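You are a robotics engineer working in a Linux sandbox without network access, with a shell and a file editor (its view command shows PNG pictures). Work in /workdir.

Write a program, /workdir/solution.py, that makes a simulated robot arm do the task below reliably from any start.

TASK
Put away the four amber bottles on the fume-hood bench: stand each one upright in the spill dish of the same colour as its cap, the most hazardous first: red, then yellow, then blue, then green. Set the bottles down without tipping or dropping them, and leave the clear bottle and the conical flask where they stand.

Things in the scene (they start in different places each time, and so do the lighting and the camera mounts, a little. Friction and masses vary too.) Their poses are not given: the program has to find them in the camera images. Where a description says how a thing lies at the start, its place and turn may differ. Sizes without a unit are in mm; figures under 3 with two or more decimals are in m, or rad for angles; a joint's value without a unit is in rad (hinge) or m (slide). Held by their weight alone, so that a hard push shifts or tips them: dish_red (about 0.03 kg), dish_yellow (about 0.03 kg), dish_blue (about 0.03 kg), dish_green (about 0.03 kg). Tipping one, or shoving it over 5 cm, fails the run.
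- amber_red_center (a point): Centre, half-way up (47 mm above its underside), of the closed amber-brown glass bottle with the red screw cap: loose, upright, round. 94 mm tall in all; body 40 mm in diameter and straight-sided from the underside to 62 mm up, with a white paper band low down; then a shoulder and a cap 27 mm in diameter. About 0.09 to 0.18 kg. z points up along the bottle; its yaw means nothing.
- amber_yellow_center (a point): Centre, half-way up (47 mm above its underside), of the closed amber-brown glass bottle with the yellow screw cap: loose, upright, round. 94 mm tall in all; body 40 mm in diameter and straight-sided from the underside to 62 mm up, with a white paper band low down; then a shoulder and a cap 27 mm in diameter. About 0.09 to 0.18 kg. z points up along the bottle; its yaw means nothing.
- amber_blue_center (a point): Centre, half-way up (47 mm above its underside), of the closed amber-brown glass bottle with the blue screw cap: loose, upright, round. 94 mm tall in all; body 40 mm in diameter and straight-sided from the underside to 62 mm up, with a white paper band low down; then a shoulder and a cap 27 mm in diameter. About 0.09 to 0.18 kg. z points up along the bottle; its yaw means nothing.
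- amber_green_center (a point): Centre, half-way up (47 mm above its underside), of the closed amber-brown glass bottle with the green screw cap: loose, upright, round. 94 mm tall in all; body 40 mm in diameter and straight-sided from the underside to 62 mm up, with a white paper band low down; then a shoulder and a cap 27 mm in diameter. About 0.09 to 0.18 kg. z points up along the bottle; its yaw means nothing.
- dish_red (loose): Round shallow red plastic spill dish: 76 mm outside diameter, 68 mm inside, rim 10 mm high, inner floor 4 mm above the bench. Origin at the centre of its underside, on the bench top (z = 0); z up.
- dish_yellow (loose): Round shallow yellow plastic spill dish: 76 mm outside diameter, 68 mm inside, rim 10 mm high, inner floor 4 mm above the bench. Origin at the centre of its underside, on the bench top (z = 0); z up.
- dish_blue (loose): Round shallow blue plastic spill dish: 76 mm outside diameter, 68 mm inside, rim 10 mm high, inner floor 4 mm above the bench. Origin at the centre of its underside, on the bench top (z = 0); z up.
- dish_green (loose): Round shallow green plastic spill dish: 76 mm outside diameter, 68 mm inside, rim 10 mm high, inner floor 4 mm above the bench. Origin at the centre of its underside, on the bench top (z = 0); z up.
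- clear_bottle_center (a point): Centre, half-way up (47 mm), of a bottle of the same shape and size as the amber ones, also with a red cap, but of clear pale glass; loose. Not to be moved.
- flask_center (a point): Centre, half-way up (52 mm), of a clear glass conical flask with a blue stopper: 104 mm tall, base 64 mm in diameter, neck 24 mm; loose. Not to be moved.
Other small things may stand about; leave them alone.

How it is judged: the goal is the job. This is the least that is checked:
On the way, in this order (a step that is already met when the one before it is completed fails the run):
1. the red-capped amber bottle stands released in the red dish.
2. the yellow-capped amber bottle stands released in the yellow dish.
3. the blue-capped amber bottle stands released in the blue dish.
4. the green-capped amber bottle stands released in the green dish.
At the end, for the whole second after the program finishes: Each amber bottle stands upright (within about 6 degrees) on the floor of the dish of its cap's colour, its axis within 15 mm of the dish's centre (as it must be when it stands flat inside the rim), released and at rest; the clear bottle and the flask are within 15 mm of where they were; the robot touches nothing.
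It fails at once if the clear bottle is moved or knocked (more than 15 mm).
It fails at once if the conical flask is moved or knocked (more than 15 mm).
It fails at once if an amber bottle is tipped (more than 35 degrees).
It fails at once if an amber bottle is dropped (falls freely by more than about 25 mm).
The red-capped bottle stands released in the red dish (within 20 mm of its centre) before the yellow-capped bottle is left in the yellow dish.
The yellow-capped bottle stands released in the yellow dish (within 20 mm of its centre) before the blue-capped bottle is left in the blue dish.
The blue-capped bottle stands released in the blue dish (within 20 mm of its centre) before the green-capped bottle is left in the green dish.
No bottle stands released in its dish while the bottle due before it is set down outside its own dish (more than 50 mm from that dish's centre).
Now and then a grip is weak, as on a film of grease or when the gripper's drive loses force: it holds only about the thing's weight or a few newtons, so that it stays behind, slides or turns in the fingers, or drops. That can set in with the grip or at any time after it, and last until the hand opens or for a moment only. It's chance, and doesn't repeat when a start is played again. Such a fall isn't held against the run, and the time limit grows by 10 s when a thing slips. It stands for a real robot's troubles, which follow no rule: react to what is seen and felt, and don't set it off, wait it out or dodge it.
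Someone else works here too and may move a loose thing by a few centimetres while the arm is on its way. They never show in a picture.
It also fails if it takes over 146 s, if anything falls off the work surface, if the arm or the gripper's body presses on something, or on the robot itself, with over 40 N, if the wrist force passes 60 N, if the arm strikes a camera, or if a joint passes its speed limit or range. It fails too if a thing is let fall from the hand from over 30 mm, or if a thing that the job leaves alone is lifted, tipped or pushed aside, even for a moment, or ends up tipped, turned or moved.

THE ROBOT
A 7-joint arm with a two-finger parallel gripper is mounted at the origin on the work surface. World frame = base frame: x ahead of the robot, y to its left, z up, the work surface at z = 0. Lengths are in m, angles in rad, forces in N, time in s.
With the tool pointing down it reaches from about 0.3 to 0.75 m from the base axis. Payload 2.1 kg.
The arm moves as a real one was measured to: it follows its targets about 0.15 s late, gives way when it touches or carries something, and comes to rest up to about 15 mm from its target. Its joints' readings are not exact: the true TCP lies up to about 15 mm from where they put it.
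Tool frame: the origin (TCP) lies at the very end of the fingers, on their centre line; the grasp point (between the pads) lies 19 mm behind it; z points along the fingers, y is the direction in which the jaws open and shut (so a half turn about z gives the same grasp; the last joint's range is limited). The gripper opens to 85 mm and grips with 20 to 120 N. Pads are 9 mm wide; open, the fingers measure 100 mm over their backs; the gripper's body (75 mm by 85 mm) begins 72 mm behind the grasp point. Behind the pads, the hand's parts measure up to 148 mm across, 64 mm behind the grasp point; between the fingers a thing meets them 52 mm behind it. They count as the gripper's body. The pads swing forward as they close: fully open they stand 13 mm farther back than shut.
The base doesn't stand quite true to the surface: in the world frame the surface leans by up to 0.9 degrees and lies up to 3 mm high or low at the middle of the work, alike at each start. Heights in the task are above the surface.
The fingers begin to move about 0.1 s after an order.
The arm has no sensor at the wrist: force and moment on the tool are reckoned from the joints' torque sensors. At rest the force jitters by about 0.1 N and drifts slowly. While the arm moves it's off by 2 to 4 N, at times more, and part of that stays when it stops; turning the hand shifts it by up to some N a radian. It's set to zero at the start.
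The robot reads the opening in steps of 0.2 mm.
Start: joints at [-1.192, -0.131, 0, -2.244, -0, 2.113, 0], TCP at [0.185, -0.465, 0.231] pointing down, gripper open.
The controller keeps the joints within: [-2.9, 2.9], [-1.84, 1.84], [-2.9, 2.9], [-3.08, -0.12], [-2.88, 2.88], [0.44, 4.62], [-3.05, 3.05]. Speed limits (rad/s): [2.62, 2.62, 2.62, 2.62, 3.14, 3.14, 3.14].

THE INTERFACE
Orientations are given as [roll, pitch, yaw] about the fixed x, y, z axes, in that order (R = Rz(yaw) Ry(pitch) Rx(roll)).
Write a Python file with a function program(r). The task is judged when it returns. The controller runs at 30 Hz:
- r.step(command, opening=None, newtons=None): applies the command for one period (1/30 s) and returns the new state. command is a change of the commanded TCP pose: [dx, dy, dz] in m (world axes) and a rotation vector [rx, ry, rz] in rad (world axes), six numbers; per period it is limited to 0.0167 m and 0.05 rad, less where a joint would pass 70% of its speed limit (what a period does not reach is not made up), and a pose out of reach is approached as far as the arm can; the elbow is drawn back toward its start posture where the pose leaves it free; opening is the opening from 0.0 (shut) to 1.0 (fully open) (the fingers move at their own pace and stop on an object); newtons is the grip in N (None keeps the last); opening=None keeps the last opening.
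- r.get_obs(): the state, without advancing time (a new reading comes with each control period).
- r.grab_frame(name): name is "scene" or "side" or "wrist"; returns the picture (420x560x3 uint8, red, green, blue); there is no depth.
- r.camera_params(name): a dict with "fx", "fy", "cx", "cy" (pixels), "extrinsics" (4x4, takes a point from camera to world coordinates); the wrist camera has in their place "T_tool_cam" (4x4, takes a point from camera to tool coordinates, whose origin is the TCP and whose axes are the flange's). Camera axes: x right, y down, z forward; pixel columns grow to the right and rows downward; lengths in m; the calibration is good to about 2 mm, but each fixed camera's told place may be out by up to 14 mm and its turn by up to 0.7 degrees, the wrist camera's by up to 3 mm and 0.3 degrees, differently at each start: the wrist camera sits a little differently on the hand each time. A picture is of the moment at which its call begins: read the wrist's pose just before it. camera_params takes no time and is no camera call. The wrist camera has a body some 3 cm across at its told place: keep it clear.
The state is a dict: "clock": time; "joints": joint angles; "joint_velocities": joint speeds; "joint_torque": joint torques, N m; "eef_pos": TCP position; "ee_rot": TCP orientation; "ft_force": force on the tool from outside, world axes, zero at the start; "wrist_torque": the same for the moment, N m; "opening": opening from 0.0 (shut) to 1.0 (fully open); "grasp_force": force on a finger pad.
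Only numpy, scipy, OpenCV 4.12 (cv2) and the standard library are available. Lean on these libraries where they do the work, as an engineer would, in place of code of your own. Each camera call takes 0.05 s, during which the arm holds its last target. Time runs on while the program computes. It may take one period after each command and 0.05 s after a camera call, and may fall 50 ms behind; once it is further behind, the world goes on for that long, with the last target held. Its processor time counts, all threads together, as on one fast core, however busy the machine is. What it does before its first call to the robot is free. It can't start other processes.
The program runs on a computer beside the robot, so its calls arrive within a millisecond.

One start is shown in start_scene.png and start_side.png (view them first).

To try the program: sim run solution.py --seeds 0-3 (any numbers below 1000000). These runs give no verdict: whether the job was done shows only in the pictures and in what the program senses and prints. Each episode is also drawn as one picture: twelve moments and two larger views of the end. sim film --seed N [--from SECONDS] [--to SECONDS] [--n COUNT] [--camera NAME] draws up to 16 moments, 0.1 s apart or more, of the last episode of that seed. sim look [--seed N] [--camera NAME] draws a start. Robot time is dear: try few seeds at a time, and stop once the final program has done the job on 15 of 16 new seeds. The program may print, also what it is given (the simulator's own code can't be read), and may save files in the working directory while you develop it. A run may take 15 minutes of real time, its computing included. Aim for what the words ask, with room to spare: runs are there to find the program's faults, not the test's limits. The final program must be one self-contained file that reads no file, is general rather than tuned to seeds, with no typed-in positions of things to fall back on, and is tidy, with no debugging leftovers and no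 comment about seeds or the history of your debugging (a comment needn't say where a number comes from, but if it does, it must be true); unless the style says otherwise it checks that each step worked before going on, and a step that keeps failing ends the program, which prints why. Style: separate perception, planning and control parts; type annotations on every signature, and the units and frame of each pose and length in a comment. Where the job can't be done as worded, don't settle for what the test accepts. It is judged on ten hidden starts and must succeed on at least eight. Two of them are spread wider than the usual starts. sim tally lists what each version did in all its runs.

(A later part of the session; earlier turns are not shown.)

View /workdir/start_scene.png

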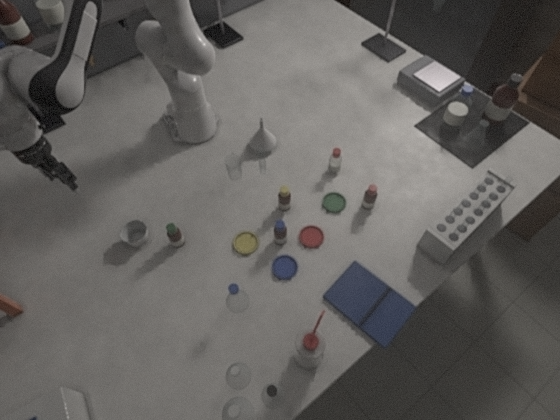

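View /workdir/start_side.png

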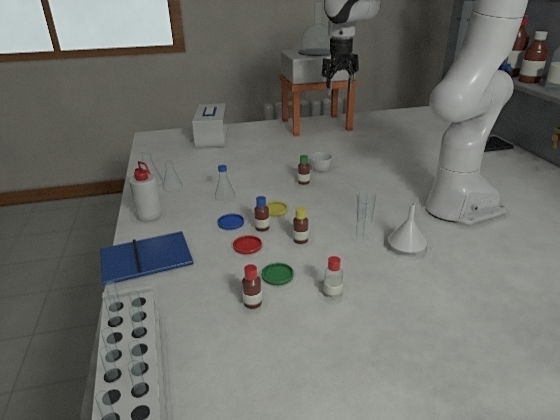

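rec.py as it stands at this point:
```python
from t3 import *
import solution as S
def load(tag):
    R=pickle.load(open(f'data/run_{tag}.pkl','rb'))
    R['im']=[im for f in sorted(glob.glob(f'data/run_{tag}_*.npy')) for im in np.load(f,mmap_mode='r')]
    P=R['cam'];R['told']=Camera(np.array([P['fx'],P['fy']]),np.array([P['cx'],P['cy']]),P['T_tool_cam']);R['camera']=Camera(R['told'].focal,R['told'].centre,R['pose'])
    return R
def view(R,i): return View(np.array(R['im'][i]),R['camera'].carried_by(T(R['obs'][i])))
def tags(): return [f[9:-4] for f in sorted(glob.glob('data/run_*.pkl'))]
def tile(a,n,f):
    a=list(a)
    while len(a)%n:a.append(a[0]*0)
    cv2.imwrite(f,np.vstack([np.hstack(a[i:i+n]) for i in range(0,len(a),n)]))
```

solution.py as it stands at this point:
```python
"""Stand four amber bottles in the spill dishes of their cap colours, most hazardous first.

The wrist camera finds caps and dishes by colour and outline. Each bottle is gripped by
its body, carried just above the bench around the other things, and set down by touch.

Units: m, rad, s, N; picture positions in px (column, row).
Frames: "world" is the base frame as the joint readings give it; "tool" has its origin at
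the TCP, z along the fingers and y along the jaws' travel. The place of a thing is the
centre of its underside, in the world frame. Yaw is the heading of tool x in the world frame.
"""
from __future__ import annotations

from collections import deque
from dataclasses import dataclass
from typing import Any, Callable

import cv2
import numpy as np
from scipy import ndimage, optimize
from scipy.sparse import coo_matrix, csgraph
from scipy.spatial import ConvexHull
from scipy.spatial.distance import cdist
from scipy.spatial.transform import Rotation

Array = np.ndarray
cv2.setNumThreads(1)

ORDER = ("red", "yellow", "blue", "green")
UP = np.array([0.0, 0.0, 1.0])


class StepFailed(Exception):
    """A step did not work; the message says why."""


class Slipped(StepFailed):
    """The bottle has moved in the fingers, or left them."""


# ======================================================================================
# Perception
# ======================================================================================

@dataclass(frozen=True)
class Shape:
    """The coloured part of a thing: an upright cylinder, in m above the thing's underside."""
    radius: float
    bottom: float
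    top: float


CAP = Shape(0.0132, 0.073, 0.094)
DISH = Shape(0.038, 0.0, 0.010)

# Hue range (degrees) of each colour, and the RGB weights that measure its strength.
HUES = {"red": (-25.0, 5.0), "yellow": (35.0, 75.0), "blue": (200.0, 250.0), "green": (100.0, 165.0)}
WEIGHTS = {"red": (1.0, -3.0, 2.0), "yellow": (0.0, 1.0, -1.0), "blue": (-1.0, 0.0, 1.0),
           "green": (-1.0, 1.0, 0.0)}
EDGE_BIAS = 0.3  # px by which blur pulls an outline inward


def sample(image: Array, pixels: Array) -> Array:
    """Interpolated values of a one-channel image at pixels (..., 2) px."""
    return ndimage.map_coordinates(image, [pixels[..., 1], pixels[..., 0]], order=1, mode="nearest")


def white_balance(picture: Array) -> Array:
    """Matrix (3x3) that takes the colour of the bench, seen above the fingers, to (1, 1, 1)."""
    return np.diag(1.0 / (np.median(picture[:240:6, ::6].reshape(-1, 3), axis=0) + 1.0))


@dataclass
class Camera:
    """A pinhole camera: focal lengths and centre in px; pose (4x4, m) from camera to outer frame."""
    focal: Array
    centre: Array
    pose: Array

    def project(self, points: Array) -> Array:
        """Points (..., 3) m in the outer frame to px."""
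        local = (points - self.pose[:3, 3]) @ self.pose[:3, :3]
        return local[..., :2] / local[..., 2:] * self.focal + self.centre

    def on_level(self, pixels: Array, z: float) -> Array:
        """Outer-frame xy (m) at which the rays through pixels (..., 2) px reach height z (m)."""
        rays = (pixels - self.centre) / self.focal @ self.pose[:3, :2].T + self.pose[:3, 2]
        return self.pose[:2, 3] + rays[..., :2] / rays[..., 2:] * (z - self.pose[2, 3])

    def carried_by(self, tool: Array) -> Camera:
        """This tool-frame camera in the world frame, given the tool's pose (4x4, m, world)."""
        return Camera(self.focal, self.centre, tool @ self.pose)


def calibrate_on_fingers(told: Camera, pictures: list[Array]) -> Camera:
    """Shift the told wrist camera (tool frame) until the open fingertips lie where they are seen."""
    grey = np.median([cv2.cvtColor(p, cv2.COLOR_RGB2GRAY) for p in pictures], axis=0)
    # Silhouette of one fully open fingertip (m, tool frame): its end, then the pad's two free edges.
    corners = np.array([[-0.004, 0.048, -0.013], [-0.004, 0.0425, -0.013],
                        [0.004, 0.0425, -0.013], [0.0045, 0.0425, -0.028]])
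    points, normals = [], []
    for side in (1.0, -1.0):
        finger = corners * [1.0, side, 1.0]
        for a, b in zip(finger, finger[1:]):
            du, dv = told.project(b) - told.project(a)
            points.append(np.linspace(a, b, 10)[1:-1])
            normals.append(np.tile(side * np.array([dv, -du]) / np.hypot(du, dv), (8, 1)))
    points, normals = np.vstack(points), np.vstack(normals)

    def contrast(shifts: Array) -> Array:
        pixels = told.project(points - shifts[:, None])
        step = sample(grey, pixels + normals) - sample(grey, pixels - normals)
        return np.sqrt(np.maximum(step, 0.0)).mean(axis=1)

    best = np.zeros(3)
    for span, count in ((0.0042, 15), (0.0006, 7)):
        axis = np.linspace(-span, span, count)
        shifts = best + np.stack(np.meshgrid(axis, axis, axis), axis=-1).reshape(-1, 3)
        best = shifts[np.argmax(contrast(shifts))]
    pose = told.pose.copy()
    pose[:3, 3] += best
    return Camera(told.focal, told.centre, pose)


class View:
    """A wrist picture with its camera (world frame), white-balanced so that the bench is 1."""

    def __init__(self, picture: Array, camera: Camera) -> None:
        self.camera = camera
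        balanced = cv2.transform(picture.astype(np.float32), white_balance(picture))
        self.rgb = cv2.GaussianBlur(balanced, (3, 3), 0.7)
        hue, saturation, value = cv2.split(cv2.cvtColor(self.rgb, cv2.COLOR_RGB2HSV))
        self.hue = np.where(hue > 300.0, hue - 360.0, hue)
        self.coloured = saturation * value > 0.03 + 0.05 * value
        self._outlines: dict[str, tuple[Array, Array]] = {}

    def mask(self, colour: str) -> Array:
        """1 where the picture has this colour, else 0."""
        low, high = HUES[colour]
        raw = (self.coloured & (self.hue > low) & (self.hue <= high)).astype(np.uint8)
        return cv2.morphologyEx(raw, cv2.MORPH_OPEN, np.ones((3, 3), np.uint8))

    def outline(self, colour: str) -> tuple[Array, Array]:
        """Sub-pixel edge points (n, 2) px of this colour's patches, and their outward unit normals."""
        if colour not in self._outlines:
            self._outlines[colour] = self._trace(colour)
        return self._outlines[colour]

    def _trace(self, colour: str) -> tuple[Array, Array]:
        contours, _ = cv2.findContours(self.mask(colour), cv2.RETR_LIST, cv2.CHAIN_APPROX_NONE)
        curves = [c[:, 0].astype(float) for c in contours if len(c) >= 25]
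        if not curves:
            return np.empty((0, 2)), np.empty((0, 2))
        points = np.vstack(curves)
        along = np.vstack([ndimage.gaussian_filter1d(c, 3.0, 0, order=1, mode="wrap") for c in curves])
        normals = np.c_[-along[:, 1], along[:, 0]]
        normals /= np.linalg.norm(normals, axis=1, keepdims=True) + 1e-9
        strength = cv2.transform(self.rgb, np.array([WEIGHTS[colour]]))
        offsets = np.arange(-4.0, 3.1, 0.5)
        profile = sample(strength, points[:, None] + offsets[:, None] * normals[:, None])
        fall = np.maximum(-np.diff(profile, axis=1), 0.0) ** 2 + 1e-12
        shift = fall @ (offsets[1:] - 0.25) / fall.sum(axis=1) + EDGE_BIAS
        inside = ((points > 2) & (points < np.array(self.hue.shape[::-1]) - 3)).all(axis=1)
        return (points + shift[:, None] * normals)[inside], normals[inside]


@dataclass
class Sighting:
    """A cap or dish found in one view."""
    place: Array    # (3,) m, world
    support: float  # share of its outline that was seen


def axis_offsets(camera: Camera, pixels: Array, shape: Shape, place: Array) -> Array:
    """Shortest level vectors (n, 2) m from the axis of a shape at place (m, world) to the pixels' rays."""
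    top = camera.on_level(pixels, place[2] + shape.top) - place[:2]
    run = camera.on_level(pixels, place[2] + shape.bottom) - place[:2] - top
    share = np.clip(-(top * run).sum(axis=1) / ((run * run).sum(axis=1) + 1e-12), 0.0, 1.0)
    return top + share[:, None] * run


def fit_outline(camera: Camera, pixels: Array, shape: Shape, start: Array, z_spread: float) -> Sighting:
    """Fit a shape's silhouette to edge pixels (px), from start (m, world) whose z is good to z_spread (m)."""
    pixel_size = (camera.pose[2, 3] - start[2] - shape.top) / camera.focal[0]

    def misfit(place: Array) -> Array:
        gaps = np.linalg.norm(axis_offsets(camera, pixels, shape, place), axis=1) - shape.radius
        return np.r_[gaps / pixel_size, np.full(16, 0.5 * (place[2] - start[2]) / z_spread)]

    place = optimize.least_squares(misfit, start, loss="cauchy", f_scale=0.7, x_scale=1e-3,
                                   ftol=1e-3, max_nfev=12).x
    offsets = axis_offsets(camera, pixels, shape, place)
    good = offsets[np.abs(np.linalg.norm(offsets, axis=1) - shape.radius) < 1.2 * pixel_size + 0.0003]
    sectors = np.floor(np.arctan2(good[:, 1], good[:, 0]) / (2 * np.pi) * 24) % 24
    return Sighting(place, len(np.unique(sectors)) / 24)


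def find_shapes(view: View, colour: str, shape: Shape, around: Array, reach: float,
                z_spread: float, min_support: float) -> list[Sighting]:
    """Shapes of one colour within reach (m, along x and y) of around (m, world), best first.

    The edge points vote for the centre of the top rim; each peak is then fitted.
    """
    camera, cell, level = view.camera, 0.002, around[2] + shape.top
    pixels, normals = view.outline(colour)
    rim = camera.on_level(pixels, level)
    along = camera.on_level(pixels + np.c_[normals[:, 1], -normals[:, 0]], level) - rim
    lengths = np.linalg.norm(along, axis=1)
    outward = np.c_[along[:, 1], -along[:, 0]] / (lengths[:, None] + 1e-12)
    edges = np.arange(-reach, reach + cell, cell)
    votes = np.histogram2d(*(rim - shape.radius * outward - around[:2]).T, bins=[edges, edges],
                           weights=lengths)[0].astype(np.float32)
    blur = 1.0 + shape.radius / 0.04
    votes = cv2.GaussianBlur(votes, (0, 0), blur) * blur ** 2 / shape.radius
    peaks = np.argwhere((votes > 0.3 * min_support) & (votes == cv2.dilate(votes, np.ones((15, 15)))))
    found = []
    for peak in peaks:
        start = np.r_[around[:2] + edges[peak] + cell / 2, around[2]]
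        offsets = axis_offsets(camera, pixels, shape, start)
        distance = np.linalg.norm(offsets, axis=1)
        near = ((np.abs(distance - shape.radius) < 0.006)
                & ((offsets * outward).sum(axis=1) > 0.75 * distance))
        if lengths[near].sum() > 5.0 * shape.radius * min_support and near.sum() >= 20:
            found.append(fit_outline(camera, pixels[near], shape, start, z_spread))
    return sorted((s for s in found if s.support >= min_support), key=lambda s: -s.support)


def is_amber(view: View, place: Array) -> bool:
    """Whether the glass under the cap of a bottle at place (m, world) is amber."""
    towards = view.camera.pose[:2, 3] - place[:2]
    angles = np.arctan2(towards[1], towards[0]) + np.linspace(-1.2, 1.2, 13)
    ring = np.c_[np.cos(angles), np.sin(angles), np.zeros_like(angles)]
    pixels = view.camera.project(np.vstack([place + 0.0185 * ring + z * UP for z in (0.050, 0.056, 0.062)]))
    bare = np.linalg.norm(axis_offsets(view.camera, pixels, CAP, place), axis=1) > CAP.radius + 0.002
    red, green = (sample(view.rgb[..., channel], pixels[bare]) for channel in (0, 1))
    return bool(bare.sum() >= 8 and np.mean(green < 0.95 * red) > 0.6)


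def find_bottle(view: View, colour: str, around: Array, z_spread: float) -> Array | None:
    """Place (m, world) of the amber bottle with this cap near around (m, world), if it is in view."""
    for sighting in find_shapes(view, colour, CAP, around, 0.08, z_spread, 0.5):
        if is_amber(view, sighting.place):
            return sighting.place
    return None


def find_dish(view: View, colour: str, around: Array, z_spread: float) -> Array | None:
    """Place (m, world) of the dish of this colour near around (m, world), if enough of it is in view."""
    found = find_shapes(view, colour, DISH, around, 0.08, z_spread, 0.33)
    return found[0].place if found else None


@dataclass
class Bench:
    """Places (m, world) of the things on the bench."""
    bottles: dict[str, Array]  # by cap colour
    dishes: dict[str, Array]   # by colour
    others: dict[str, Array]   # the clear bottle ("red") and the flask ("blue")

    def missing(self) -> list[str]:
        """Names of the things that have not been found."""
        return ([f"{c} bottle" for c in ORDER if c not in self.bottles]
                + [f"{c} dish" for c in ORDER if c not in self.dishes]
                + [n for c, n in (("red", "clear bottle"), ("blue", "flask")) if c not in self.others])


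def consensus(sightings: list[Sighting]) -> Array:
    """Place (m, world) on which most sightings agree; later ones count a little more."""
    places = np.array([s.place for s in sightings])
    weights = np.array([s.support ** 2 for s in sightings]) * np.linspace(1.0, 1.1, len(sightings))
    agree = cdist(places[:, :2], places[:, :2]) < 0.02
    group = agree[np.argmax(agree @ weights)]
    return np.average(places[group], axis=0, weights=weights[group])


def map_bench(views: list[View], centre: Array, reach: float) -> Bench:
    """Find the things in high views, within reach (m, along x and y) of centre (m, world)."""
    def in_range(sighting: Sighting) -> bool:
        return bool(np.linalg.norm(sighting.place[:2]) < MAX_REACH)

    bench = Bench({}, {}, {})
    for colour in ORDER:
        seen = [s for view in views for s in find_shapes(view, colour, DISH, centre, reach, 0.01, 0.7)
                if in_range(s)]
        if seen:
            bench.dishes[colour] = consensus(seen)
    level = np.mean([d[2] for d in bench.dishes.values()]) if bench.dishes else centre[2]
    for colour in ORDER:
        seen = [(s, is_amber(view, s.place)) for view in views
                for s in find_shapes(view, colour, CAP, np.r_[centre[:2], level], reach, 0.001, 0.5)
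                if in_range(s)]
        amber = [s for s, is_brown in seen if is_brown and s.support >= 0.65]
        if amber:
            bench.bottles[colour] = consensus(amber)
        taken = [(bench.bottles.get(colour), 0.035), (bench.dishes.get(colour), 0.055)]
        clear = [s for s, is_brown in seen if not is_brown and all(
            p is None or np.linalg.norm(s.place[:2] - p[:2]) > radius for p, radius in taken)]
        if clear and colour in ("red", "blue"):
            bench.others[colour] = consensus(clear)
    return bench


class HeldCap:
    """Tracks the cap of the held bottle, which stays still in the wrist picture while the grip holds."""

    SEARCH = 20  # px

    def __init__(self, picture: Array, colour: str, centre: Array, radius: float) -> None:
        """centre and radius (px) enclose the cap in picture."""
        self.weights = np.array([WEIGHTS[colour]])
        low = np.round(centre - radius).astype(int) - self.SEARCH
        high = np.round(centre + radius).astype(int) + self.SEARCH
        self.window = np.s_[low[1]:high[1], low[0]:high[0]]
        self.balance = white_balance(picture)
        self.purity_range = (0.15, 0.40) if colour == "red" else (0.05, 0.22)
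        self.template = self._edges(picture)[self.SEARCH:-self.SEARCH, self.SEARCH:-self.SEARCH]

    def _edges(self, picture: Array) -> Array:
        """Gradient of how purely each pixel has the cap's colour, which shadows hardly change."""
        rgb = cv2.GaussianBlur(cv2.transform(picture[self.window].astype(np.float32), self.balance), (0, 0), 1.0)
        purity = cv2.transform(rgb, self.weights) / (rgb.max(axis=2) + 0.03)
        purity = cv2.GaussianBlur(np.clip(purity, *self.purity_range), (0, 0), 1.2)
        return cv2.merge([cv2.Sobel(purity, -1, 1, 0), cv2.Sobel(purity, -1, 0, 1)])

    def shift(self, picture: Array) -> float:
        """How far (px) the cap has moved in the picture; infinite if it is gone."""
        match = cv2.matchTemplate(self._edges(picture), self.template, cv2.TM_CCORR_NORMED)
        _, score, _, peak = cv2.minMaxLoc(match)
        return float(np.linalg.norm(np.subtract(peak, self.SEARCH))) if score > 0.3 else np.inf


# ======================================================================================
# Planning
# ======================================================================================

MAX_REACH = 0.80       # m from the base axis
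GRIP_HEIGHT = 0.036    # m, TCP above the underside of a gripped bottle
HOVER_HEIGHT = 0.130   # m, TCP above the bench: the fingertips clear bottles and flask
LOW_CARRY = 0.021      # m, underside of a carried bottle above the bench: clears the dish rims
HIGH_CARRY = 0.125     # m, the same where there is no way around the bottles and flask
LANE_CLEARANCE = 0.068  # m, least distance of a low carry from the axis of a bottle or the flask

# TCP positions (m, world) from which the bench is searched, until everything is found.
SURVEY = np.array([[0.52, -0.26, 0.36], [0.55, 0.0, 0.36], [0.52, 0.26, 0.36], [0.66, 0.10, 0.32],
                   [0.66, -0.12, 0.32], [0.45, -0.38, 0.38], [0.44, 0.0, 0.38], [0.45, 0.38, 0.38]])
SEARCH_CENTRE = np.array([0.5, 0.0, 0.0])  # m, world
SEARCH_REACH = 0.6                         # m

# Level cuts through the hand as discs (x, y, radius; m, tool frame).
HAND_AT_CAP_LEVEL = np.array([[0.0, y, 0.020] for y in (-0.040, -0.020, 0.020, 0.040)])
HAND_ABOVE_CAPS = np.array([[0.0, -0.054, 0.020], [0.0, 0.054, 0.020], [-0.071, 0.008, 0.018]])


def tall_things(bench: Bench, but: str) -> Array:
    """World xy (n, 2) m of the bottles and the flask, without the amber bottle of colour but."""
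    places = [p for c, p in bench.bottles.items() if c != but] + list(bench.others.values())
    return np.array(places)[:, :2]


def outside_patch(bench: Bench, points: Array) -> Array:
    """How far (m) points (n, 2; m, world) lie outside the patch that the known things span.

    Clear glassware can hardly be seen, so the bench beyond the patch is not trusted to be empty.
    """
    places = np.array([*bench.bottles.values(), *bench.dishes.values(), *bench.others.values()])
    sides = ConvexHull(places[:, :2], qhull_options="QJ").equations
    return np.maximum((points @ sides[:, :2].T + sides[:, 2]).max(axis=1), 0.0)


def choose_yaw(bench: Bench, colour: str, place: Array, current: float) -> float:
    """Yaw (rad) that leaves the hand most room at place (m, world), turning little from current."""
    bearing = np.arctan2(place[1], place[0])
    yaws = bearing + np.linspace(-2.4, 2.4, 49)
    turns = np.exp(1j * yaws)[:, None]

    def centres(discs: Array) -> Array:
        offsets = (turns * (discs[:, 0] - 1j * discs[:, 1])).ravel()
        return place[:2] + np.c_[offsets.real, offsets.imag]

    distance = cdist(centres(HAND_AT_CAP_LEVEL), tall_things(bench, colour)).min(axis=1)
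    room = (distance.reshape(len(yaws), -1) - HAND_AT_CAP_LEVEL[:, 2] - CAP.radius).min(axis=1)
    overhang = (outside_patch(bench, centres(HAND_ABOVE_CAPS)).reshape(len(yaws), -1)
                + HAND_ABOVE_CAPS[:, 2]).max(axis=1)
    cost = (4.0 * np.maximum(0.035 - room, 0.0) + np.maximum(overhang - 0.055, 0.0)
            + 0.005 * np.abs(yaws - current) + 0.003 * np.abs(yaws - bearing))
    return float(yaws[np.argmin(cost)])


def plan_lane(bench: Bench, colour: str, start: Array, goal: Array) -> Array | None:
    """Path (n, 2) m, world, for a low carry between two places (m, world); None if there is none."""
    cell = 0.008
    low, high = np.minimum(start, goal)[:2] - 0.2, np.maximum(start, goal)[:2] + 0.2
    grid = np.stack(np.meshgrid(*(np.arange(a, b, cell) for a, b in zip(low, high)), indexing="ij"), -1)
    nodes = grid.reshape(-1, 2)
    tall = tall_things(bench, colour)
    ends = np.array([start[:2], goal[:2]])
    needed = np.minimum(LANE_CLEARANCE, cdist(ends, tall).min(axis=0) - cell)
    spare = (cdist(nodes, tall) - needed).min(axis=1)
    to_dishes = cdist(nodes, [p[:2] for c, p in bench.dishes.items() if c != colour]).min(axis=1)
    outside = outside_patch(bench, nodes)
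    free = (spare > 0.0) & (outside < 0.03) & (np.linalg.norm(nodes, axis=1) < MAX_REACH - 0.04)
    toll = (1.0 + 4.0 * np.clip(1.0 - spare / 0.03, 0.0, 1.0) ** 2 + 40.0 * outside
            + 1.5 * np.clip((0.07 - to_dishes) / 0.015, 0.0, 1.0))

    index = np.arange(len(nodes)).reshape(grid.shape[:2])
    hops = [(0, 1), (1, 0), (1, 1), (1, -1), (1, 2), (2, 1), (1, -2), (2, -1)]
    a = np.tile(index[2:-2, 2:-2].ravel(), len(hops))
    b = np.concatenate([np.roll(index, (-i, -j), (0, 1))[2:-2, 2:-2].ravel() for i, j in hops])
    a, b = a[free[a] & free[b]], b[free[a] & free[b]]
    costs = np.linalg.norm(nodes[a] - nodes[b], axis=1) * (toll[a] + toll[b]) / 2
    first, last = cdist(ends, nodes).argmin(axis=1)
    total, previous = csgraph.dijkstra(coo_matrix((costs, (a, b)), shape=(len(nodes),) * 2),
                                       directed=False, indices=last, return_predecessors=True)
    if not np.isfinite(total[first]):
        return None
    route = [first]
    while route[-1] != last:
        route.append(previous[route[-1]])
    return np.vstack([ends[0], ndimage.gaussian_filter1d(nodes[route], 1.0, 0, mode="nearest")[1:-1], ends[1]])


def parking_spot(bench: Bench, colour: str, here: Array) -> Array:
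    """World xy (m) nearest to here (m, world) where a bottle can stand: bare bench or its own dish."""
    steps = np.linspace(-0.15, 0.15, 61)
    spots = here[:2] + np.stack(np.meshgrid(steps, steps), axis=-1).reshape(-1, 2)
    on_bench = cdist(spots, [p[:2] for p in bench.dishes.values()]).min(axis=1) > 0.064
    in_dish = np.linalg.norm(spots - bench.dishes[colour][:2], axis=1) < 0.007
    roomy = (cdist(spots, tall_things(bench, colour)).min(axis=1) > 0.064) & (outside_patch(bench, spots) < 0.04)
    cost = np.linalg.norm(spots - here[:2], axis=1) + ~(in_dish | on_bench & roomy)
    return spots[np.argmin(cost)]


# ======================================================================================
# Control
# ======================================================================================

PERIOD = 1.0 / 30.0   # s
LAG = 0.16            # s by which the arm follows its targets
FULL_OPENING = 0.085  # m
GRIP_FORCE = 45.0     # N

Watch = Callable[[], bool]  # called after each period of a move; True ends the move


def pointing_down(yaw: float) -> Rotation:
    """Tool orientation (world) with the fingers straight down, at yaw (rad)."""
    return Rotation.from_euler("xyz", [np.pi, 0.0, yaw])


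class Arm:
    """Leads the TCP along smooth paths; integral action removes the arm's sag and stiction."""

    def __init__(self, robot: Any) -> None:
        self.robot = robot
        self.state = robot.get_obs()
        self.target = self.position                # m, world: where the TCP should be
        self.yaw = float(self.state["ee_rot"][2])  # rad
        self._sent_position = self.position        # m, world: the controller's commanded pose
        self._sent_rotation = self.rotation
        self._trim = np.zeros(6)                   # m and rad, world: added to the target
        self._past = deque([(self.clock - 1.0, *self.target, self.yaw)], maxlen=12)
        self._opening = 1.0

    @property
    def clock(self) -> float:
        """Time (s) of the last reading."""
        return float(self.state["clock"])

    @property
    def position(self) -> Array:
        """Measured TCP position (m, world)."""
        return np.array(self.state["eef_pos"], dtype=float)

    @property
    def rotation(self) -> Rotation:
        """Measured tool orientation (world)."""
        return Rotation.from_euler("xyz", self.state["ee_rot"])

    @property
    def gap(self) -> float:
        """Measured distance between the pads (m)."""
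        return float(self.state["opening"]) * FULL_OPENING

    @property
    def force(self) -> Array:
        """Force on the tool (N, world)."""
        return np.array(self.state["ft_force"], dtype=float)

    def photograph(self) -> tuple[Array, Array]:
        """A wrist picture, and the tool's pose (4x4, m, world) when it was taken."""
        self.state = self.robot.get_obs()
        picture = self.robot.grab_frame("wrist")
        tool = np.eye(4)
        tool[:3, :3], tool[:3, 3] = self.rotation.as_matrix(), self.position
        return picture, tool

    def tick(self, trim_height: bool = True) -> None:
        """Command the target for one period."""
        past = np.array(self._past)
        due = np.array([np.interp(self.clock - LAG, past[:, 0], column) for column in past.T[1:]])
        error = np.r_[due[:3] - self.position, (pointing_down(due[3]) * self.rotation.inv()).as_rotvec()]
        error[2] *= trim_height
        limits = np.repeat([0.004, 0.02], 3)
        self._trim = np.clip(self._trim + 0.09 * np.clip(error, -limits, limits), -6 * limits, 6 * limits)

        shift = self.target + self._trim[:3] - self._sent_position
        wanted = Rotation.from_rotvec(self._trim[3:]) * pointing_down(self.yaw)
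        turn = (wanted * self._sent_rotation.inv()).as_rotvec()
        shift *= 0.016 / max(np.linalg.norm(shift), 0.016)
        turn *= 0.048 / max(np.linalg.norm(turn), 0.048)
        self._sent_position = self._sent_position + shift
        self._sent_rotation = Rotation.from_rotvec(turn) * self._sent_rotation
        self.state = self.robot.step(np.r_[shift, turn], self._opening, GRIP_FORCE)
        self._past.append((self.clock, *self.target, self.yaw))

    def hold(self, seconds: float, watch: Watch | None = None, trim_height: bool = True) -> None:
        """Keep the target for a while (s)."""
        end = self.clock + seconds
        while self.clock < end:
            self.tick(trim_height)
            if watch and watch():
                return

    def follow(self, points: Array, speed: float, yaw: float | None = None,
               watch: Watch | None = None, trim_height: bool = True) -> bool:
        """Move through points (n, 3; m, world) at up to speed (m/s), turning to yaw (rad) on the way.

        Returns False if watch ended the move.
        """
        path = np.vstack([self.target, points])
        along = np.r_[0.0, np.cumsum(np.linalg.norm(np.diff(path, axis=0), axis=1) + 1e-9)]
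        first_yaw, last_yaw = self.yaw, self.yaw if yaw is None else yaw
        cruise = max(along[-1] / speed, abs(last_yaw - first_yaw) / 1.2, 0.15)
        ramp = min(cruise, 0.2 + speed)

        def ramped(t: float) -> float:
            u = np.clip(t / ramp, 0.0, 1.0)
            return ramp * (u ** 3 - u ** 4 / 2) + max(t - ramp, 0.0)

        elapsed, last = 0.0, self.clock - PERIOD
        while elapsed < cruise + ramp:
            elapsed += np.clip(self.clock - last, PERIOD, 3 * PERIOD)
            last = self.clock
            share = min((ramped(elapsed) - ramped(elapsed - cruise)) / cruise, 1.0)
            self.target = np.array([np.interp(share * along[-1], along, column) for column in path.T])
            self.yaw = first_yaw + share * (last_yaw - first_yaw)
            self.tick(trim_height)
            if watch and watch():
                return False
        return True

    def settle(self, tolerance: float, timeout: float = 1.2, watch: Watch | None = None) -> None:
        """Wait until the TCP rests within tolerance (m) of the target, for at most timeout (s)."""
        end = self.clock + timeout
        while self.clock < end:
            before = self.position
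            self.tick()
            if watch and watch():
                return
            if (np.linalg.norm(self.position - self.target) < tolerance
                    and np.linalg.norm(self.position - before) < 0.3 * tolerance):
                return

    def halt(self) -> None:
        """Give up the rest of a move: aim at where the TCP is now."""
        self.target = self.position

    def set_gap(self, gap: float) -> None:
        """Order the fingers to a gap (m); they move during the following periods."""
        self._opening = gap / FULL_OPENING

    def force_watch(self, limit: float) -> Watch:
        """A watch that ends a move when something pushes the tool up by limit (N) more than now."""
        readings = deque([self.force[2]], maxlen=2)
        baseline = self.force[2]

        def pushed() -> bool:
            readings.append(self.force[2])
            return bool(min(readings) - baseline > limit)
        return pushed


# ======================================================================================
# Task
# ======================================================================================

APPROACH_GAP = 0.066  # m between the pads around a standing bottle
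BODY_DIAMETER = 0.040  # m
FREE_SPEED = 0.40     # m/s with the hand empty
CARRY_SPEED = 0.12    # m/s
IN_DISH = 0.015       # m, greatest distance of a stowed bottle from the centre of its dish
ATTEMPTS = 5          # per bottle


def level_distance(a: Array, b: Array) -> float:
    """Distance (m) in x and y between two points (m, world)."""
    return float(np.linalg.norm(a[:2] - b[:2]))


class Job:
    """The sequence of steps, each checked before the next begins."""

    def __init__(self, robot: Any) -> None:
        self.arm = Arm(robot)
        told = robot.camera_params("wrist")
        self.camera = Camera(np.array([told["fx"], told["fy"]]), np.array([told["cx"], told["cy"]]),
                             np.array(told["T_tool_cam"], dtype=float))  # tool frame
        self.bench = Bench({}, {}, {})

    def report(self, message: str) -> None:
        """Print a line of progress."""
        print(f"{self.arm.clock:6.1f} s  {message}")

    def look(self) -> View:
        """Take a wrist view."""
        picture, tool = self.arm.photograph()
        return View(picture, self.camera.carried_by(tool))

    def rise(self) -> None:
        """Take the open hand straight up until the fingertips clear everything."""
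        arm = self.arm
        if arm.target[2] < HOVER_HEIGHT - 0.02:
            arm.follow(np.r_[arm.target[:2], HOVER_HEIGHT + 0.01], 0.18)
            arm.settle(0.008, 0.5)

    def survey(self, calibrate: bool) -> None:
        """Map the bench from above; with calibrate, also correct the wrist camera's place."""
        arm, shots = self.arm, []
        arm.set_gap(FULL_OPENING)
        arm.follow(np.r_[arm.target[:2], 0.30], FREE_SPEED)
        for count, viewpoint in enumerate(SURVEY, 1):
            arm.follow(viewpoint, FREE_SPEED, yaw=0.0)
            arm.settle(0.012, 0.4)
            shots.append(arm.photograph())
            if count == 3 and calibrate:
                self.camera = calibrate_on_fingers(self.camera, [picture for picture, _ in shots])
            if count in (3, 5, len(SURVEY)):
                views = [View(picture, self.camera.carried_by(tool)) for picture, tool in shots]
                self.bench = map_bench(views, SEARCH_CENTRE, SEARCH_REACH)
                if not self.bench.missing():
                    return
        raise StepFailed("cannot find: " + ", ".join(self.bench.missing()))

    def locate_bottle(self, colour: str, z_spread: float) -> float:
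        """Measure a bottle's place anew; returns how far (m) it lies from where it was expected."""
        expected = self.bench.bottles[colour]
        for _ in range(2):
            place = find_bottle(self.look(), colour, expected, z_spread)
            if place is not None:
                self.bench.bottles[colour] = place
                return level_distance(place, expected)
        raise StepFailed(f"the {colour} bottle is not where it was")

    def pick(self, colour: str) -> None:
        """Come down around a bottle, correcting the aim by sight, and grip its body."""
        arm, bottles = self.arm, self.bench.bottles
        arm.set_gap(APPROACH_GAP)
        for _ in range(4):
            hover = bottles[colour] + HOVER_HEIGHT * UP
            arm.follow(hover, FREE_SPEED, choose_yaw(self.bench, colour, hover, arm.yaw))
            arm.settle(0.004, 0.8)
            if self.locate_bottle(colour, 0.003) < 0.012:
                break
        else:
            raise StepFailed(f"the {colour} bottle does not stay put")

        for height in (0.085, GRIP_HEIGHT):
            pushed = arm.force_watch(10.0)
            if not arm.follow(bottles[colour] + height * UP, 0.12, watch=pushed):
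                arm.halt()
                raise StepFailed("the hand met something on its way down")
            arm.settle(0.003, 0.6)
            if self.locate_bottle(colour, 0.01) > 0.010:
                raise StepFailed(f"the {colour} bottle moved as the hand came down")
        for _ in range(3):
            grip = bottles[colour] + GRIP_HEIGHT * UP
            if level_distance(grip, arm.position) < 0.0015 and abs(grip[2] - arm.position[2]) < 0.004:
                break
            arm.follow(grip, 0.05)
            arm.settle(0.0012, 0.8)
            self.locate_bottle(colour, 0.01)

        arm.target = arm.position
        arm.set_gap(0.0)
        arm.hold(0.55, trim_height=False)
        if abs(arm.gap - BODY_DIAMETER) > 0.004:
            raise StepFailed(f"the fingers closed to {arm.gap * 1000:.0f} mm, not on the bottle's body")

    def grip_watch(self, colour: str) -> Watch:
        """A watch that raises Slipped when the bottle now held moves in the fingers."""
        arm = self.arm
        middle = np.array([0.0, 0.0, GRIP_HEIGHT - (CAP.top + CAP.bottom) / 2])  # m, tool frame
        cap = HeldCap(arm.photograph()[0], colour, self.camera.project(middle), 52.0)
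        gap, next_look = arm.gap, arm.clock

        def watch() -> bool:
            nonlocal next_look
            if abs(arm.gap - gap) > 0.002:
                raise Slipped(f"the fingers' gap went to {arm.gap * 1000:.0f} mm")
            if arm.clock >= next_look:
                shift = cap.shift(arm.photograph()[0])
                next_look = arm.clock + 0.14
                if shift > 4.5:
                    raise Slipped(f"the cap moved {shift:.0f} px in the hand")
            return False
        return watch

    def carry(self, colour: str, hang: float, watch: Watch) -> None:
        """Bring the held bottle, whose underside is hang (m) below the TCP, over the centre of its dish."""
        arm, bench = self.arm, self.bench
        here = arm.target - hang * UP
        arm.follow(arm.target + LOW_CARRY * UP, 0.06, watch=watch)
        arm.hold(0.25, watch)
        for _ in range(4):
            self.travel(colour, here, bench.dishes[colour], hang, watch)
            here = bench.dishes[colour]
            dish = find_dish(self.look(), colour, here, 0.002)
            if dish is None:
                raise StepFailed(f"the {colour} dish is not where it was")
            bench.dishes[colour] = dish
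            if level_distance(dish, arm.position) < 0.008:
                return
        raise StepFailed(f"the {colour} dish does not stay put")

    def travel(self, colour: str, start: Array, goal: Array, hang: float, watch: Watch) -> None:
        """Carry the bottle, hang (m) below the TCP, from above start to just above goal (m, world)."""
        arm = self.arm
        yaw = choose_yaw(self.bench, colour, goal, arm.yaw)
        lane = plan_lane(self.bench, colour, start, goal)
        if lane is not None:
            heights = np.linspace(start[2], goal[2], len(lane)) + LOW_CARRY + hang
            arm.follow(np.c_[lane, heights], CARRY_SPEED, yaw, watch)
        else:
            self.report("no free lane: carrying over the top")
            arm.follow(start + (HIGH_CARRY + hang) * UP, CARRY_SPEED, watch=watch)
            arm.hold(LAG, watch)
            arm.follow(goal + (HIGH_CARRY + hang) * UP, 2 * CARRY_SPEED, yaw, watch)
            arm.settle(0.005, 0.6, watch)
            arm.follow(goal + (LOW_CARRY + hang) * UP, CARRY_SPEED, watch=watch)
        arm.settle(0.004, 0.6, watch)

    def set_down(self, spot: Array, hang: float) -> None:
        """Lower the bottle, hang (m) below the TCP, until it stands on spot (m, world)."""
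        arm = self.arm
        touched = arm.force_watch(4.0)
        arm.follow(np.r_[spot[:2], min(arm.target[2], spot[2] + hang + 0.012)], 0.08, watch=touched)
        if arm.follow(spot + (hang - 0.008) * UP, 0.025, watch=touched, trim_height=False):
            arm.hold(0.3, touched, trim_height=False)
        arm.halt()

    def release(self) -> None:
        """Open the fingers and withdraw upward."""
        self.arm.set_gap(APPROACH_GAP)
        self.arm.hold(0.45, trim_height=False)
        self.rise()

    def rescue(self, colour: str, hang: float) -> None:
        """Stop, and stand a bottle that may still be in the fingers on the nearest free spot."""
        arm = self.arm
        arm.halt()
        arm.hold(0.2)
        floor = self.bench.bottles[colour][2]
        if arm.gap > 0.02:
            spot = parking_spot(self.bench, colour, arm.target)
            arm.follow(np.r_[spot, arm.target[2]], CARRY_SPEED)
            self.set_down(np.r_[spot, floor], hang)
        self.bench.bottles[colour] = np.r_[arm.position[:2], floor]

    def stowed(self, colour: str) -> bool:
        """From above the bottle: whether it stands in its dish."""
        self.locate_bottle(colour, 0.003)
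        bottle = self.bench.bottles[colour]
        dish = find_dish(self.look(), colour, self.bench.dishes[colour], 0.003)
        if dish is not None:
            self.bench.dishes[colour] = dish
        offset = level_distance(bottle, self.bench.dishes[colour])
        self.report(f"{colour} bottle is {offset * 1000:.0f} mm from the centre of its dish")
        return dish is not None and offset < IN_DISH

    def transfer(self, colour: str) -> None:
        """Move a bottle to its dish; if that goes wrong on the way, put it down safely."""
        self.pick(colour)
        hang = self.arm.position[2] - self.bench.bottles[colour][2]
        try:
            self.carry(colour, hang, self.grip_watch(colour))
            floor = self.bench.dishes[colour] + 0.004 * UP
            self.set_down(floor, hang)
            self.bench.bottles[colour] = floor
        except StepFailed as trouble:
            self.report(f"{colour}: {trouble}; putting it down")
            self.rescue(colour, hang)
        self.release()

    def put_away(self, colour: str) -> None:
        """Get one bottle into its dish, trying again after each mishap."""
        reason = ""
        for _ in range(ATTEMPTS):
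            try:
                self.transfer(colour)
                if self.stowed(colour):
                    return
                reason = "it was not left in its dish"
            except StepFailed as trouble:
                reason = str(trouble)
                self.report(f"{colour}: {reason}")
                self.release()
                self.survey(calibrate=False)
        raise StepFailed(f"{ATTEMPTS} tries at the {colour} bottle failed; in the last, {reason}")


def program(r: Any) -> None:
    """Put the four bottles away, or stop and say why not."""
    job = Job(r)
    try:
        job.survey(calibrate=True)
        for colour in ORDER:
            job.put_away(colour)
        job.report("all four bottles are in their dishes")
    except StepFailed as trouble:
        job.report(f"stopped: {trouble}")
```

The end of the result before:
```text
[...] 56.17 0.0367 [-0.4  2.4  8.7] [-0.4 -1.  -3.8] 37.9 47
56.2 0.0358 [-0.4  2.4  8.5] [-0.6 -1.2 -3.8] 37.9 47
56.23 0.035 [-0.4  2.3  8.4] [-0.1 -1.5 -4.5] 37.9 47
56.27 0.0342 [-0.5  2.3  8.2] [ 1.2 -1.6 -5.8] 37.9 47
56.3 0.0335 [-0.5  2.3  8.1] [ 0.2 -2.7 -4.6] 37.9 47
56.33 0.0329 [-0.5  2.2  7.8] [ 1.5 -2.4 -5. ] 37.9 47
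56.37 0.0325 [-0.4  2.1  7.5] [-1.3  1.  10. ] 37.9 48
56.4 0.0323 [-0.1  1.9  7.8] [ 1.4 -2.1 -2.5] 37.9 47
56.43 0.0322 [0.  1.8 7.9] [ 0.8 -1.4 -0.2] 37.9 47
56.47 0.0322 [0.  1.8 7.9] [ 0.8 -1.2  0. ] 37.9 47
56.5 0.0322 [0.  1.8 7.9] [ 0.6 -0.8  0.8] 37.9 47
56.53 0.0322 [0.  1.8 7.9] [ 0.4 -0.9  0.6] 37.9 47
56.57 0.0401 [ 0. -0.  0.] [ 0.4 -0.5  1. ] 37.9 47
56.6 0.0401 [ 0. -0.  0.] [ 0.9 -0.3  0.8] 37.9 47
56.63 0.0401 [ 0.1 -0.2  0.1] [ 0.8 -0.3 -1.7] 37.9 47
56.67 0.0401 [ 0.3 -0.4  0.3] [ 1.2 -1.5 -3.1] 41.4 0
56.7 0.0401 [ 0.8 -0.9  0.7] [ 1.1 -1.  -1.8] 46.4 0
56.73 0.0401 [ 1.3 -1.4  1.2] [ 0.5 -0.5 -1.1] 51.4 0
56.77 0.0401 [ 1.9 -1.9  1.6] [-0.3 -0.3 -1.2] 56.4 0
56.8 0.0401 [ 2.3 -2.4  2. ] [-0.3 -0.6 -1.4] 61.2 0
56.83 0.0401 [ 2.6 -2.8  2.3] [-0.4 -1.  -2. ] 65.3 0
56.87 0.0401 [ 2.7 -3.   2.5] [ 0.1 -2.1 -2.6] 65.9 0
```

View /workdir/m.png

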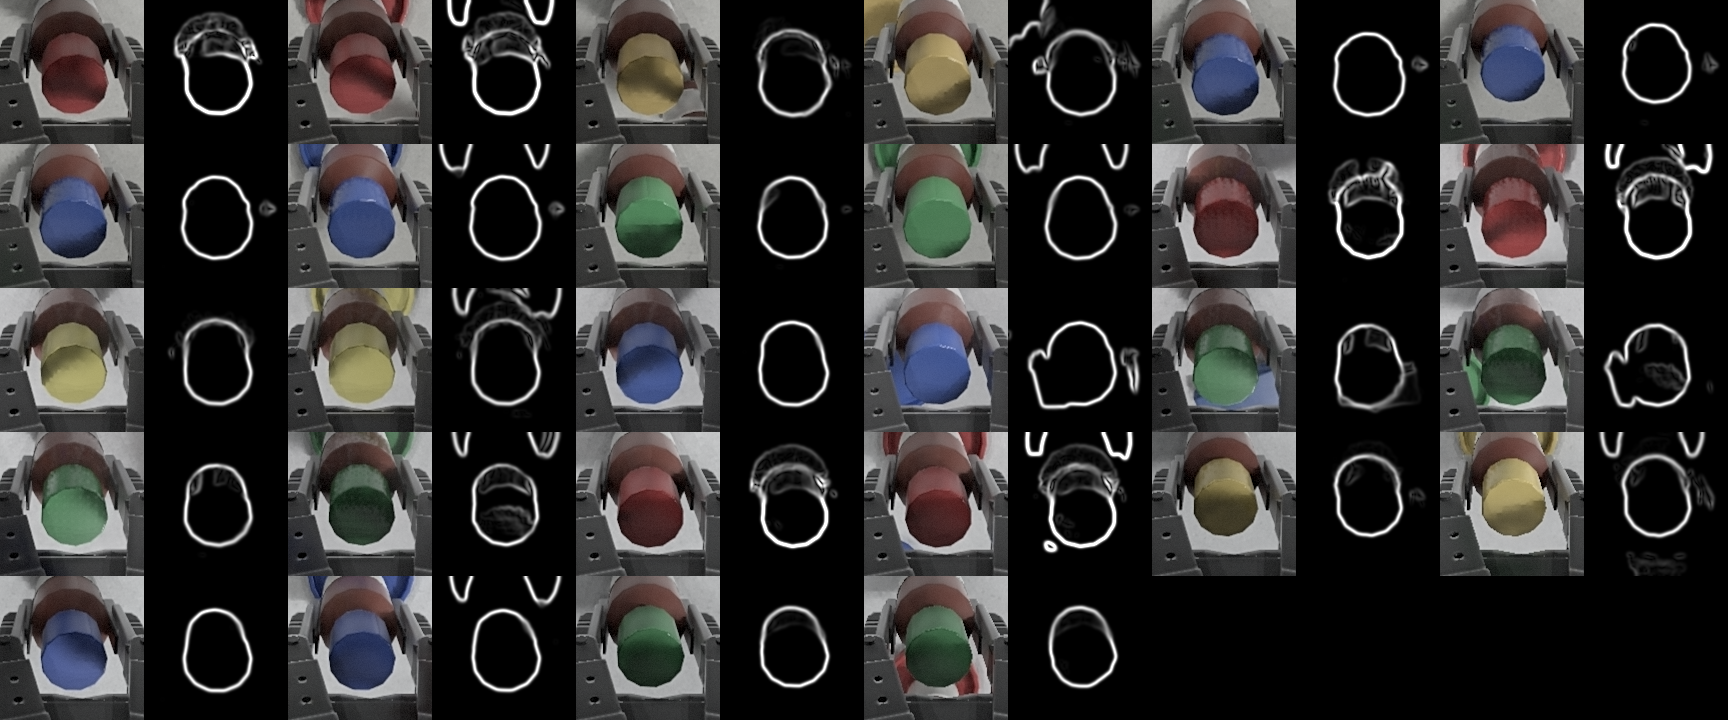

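```bash
cd /workdir; python3 - <<'E'
s=open('solution.py').read()
def rep(a,b,n=1):
    global s
    assert s.count(a)>=1,a
    s=s.replace(a,b)
rep('''    def tick(self, trim_height: bool = True) -> None:
        """Command the target for one period."""
        past = np.array(self._past)
        due = np.array([np.interp(self.clock - LAG, past[:, 0], column) for column in past.T[1:]])
        error = np.r_[due[:3] - self.position, (pointing_down(due[3]) * self.rotation.inv()).as_rotvec()]
        error[2] *= trim_height
        limits = np.repeat([0.004, 0.02], 3)
        self._trim = np.clip(self._trim + 0.09 * np.clip(error, -limits, limits), -6 * limits, 6 * limits)

''','''    def _update_trim(self) -> None:
        past = np.array(self._past)
        due = np.array([np.interp(self.clock - LAG, past[:, 0], column) for column in past.T[1:]])
        error = np.r_[due[:3] - self.position, (pointing_down(due[3]) * self.rotation.inv()).as_rotvec()]
        limits = np.repeat([0.005, 0.025], 3)
        error = np.clip(error, -limits, limits)
        self._trim = np.clip(self._trim + 0.10 * error + 0.4 * (error - self._error), -5 * limits, 5 * limits)
        self._error = error

    def tick(self, trim: bool = True) -> None:
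        """Command the target for one period; without trim the arm is left to give way."""
        if trim:
            self._update_trim()
''')
rep("integral action removes","a PI trim removes")
rep('''        self._past = deque(''','''        self._error = np.zeros(6)
        self._past = deque(''')
rep("trim_height","trim")
a=s.index("    def settle(");b=s.index("    def set_gap")
s=s[:a]+'''    def settle(self, tolerance: float, timeout: float, watch: Watch | None = None) -> None:
        """Wait until the TCP rests within tolerance (m) of the target, for at most timeout (s)."""
        end, trail = self.clock + timeout, deque(maxlen=4)
        while self.clock < end:
            self.tick()
            trail.append(self.position)
            if watch and watch():
                return
            if (len(trail) == trail.maxlen and np.linalg.norm(trail[-1] - self.target) < tolerance
                    and np.linalg.norm(trail[-1] - trail[0]) < 0.4 * tolerance):
                return

    def halt(self) -> None:
        """Give up the rest of a move: aim at where the TCP is now."""
        self.target = self.position

    def stop_pressing(self) -> None:
        """Raise the target to the height at which the TCP has come to rest."""
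        self.target = np.r_[self.target[:2], self.position[2]]

'''+s[b:]
rep('''    @property
    def force(self)''','''    @property
    def grip(self) -> float:
        """Force on a pad (N)."""
        return float(self.state["grasp_force"])

    @property
    def force(self)''')
rep('''        arm.target = arm.position
        arm.set_gap(0.0)''','''        arm.set_gap(0.0)''')
rep("arm.settle(0.0012, 0.8)","arm.settle(0.0012, 1.5)")
rep('''            if abs(arm.gap - gap) > 0.002:
                raise Slipped(f"the fingers' gap went to {arm.gap * 1000:.0f} mm")''','''            if arm.grip < 0.4 * GRIP_FORCE or abs(arm.gap - gap) > 0.002:
                raise Slipped(f"the grip went to {arm.grip:.0f} N at a gap of {arm.gap * 1000:.0f} mm")''')
rep("shift > 4.5","shift > 3.5")
rep("next_look = arm.clock + 0.14","next_look = arm.clock + 0.11")
a=s.index("        touched = arm.force_watch(4.0)");b=s.index("    def release")
s=s[:a]+'''        pressed = arm.force_watch(8.0)
        near = np.r_[spot[:2], min(arm.target[2], spot[2] + hang + 0.009)]
        if arm.follow(near, 0.08, watch=pressed):
            arm.settle(0.003, 0.4, pressed)
            if arm.follow(spot + (hang - 0.010) * UP, 0.025, watch=pressed, trim=False):
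                arm.hold(0.25, pressed, trim=False)
        arm.stop_pressing()

'''+s[b:]
rep('''            dish = find_dish(self.look(), colour, here, 0.002)
            if dish is None:
                raise StepFailed(f"the {colour} dish is not where it was")
            bench.dishes[colour] = dish
            if level_distance(dish, arm.position) < 0.008:
                return
        raise StepFailed(f"the {colour} dish does not stay put")
''','''            self.locate_dish_below(colour, watch)
            if level_distance(bench.dishes[colour], arm.position) < 0.010:
                return
        raise StepFailed(f"the {colour} dish does not stay put")

    def locate_dish_below(self, colour: str, watch: Watch) -> None:
        """Measure a dish's place anew, turning the hand if the held bottle hides the dish."""
        arm = self.arm
        bearing = np.arctan2(arm.target[1], arm.target[0])
        turns = sorted(bearing + np.array([-2.1, 0.0, 2.1]), key=lambda yaw: abs(yaw - arm.yaw))
        for yaw in (None, *turns):
            if yaw is not None:
                arm.follow(arm.target, CARRY_SPEED, yaw, watch)
                arm.settle(0.004, 0.6, watch)
            dish = find_dish(self.look(), colour, self.bench.dishes[colour], 0.002)
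            if dish is not None:
                self.bench.dishes[colour] = dish
                return
        raise StepFailed(f"the {colour} dish is not where it was")
''')
open('solution.py','w').write(s)
E
cat > x_yaw.py <<'E'
def _prog(r):
    j=Job(r); j.survey(calibrate=True); a=j.arm; a.set_gap(.066)
    c=min(ORDER,key=lambda c:np.linalg.norm(j.bench.bottles[c][:2]-[.52,0]))
    p=j.bench.bottles[c]; b=np.arctan2(p[1],p[0]); rows=[]
    for y in (-2.1,-.7,.7,2.1):
        a.follow(j.bench.bottles[c]+.13*UP,.4,b+y); t=a.clock; a.settle(.0012,2); j.locate_bottle(c,.003); print(y,round(a.clock-t,2),j.bench.bottles[c],a.position-a.target); rows.append((b+y,j.bench.bottles[c]))
    A=np.vstack([[[1,0,np.cos(y),np.sin(y)],[0,1,np.sin(y),-np.cos(y)]] for y,_ in rows]); B=np.concatenate([p[:2] for _,p in rows])
    x=np.linalg.lstsq(A,B)[0]; print('tool offset mm',x[2:]*1000,'res',(A@x-B)*1000)
E
python3 mkdev.py x_yaw.py; mkdir -p old; sim run dev.py --seeds 1,4,6 | grep -v drawn
cat > t7.py <<'E'
from rec import *
for tag in ('216586555','216623129','216684395'):
  R=load(tag);print(tag)
  for name,t0,t1,a,nf,(b,d,o),pos,yaw in R['ev']:
    if name=='grip_watch': n0=nf-1
    if name=='locate_bottle':
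      f=find_shapes(view(R,nf-1),a[0],CAP,b[a[0]],.08,a[1],.3); print('%.2f'%f[0].support if f else None,end=' ')
    if name=='carry':
      c=a[0];fp=[];tp=[]
      for i in range(n0,nf,2):
        p=np.r_[R['obs'][i]['eef_pos'][:2],d[c][2]]
        for s in find_shapes(view(R,i),c,DISH,p,.08,.002,.2): (tp if level_distance(s.place,d[c])<.01 else fp).append((round(s.support,2),round(level_distance(p,s.place)*1000)))
      print('\n',c,'true',tp,'false',sorted(fp)[-3:])
E
python3 t7.py
```

```text
seed 1: ran (19.41 s, 0.16 s of it while the program computed)
  peaks (forces smoothed over 0.04 s; joint_speed as a share of its limit): {'wrist_N': 3.58, 'joint_speed': 0.39}
  printed:
        survey 0.0 4.9 [-0.0008 -0.0018  0.0024]
    -2.1 1.73 [ 0.7128 -0.0437 -0.0025] [-0.0005  0.0002  0.0001]
    -0.7 0.13 [ 0.7166 -0.0431 -0.0027] [-0.0002  0.0005  0.0001]
    0.7 2.0 [ 0.7166 -0.0397 -0.0025] [ 0.0012 -0.0002 -0.001 ]
    2.1 1.33 [ 0.7131 -0.0388 -0.0038] [-0.0009 -0.      0.0001]
    tool offset mm [ 2.8    -0.0458] res [ 0.0962  0.0108 -0.1571 -0.1076  0.0701  0.1512 -0.0092 -0.0544]
    rec 216952239
seed 4: ran (17.1 s, 0.15 s of it while the program computed)
  peaks (forces smoothed over 0.04 s; joint_speed as a share of its limit): {'wrist_N': 3.6, 'joint_speed': 0.4}
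  printed:
        survey 0.0 4.9 [ 0.0008  0.0002 -0.0006]
    -2.1 1.53 [ 0.5902 -0.0798  0.0009] [ 0.0007  0.0001 -0.0005]
    -0.7 0.13 [ 0.5921 -0.08    0.0002] [-0.0001  0.0001  0.0001]
    0.7 0.77 [ 0.5919 -0.0783  0.0009] [-0.     -0.001  -0.0003]
    2.1 0.4 [ 0.5909 -0.0786  0.0023] [ 0.001   0.0004 -0.0005]
    tool offset mm [ 0.9976 -0.0639] res [ 0.3424 -0.1608 -0.2325  0.1079  0.088  -0.3126 -0.1979  0.3655]
    rec 216948551
seed 6: ran (15.16 s, 0.17 s of it while the program computed)
  peaks (forces smoothed over 0.04 s; joint_speed as a share of its limit): {'wrist_N': 3.57, 'joint_speed': 0.4}
  printed:
        survey 0.0 4.9 [0.0002 0.001  0.0036]
    -2.1 0.6 [0.5322 0.1003 0.0027] [-0.0004  0.0009  0.0007]
    -0.7 0.27 [0.5341 0.1011 0.0027] [ 0.0004  0.0003 -0.    ]
    0.7 0.13 [0.5336 0.103  0.0026] [-0.0006 -0.0002  0.0008]
    2.1 0.13 [0.532  0.1025 0.0037] [ 0.0007  0.0003 -0.0001]
    tool offset mm [ 1.4126 -0.0959] res [ 0.1748  0.0455 -0.0174 -0.0115  0.0293 -0.2106 -0.1867  0.1766]
    rec 216944761
3 run
216586555
0.92 0.92 1.00 1.00 1.00 1.00 
 red true [(1.0, 62), (0.83, 26), (0.67, 5)] false [(0.42, 64), (0.42, 65), (0.46, 67)]
1.00 0.92 1.00 1.00 1.00 1.00 
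 yellow true [(0.54, 74), (0.58, 37), (0.71, 3), (0.75, 5)] false [(0.42, 66), (0.42, 68), (0.42, 69)]
0.96 0.88 0.96 1.00 1.00 
 blue true [] false [(0.29, 53), (0.29, 53), (0.33, 53)]
0.92 0.96 0.96 1.00 1.00 
 blue true [(0.96, 106), (0.88, 70), (0.62, 34), (0.71, 4)] false [(0.38, 65), (0.38, 65), (0.38, 66)]
0.96 1.00 1.00 1.00 1.00 
 green true [(1.0, 84), (0.88, 48), (0.67, 12), (0.67, 2), (0.67, 3)] false [(0.38, 64), (0.38, 64), (0.38, 64)]
1.00 216623129
0.96 0.96 0.96 0.96 0.92 
 red true [(1.0, 61), (0.92, 26), (0.62, 8), (0.62, 10), (0.71, 7), (0.71, 6), (0.71, 5)] false [(0.46, 66), (0.46, 68), (0.58, 63)]
0.92 1.00 1.00 1.00 1.00 
 yellow true [(1.0, 65), (0.88, 30), (0.67, 3)] false [(0.38, 65), (0.38, 65), (0.42, 64)]
1.00 1.00 1.00 1.00 1.00 
 blue true [(0.38, 39), (0.62, 10)] false [(0.42, 67), (0.46, 68), (0.46, 70)]
1.00 1.00 0.96 1.00 1.00 1.00 
 green true [] false [(0.42, 72), (0.42, 75), (0.46, 73)]
1.00 1.00 1.00 0.88 0.96 1.00 1.00 1.00 
 green true [(0.71, 82), (0.54, 43), (0.62, 11), (0.75, 7)] false [(0.38, 64), (0.38, 64), (0.38, 66)]
0.92 216684395
1.00 1.00 1.00 1.00 1.00 
 red true [(0.71, 49), (0.54, 17), (0.62, 11), (0.62, 9), (0.62, 7)] false [(0.38, 64), (0.38, 64), (0.38, 65)]
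1.00 1.00 1.00 1.00 
 yellow true [(1.0, 82), (0.71, 48), (0.62, 13), (0.71, 4)] false [(0.42, 63), (0.42, 64), (0.5, 67)]
0.96 0.96 1.00 1.00 1.00 1.00 
 blue true [(1.0, 70), (0.71, 34), (0.71, 2), (0.71, 8), (0.71, 7), (0.71, 7), (0.75, 7)] false [(0.42, 67), (0.42, 68), (0.42, 71)]
1.00 1.00 1.00 1.00 1.00 
 green true [(0.83, 61), (0.62, 23), (0.71, 6)] false [(0.38, 63), (0.38, 64), (0.38, 67)]
0.96
```

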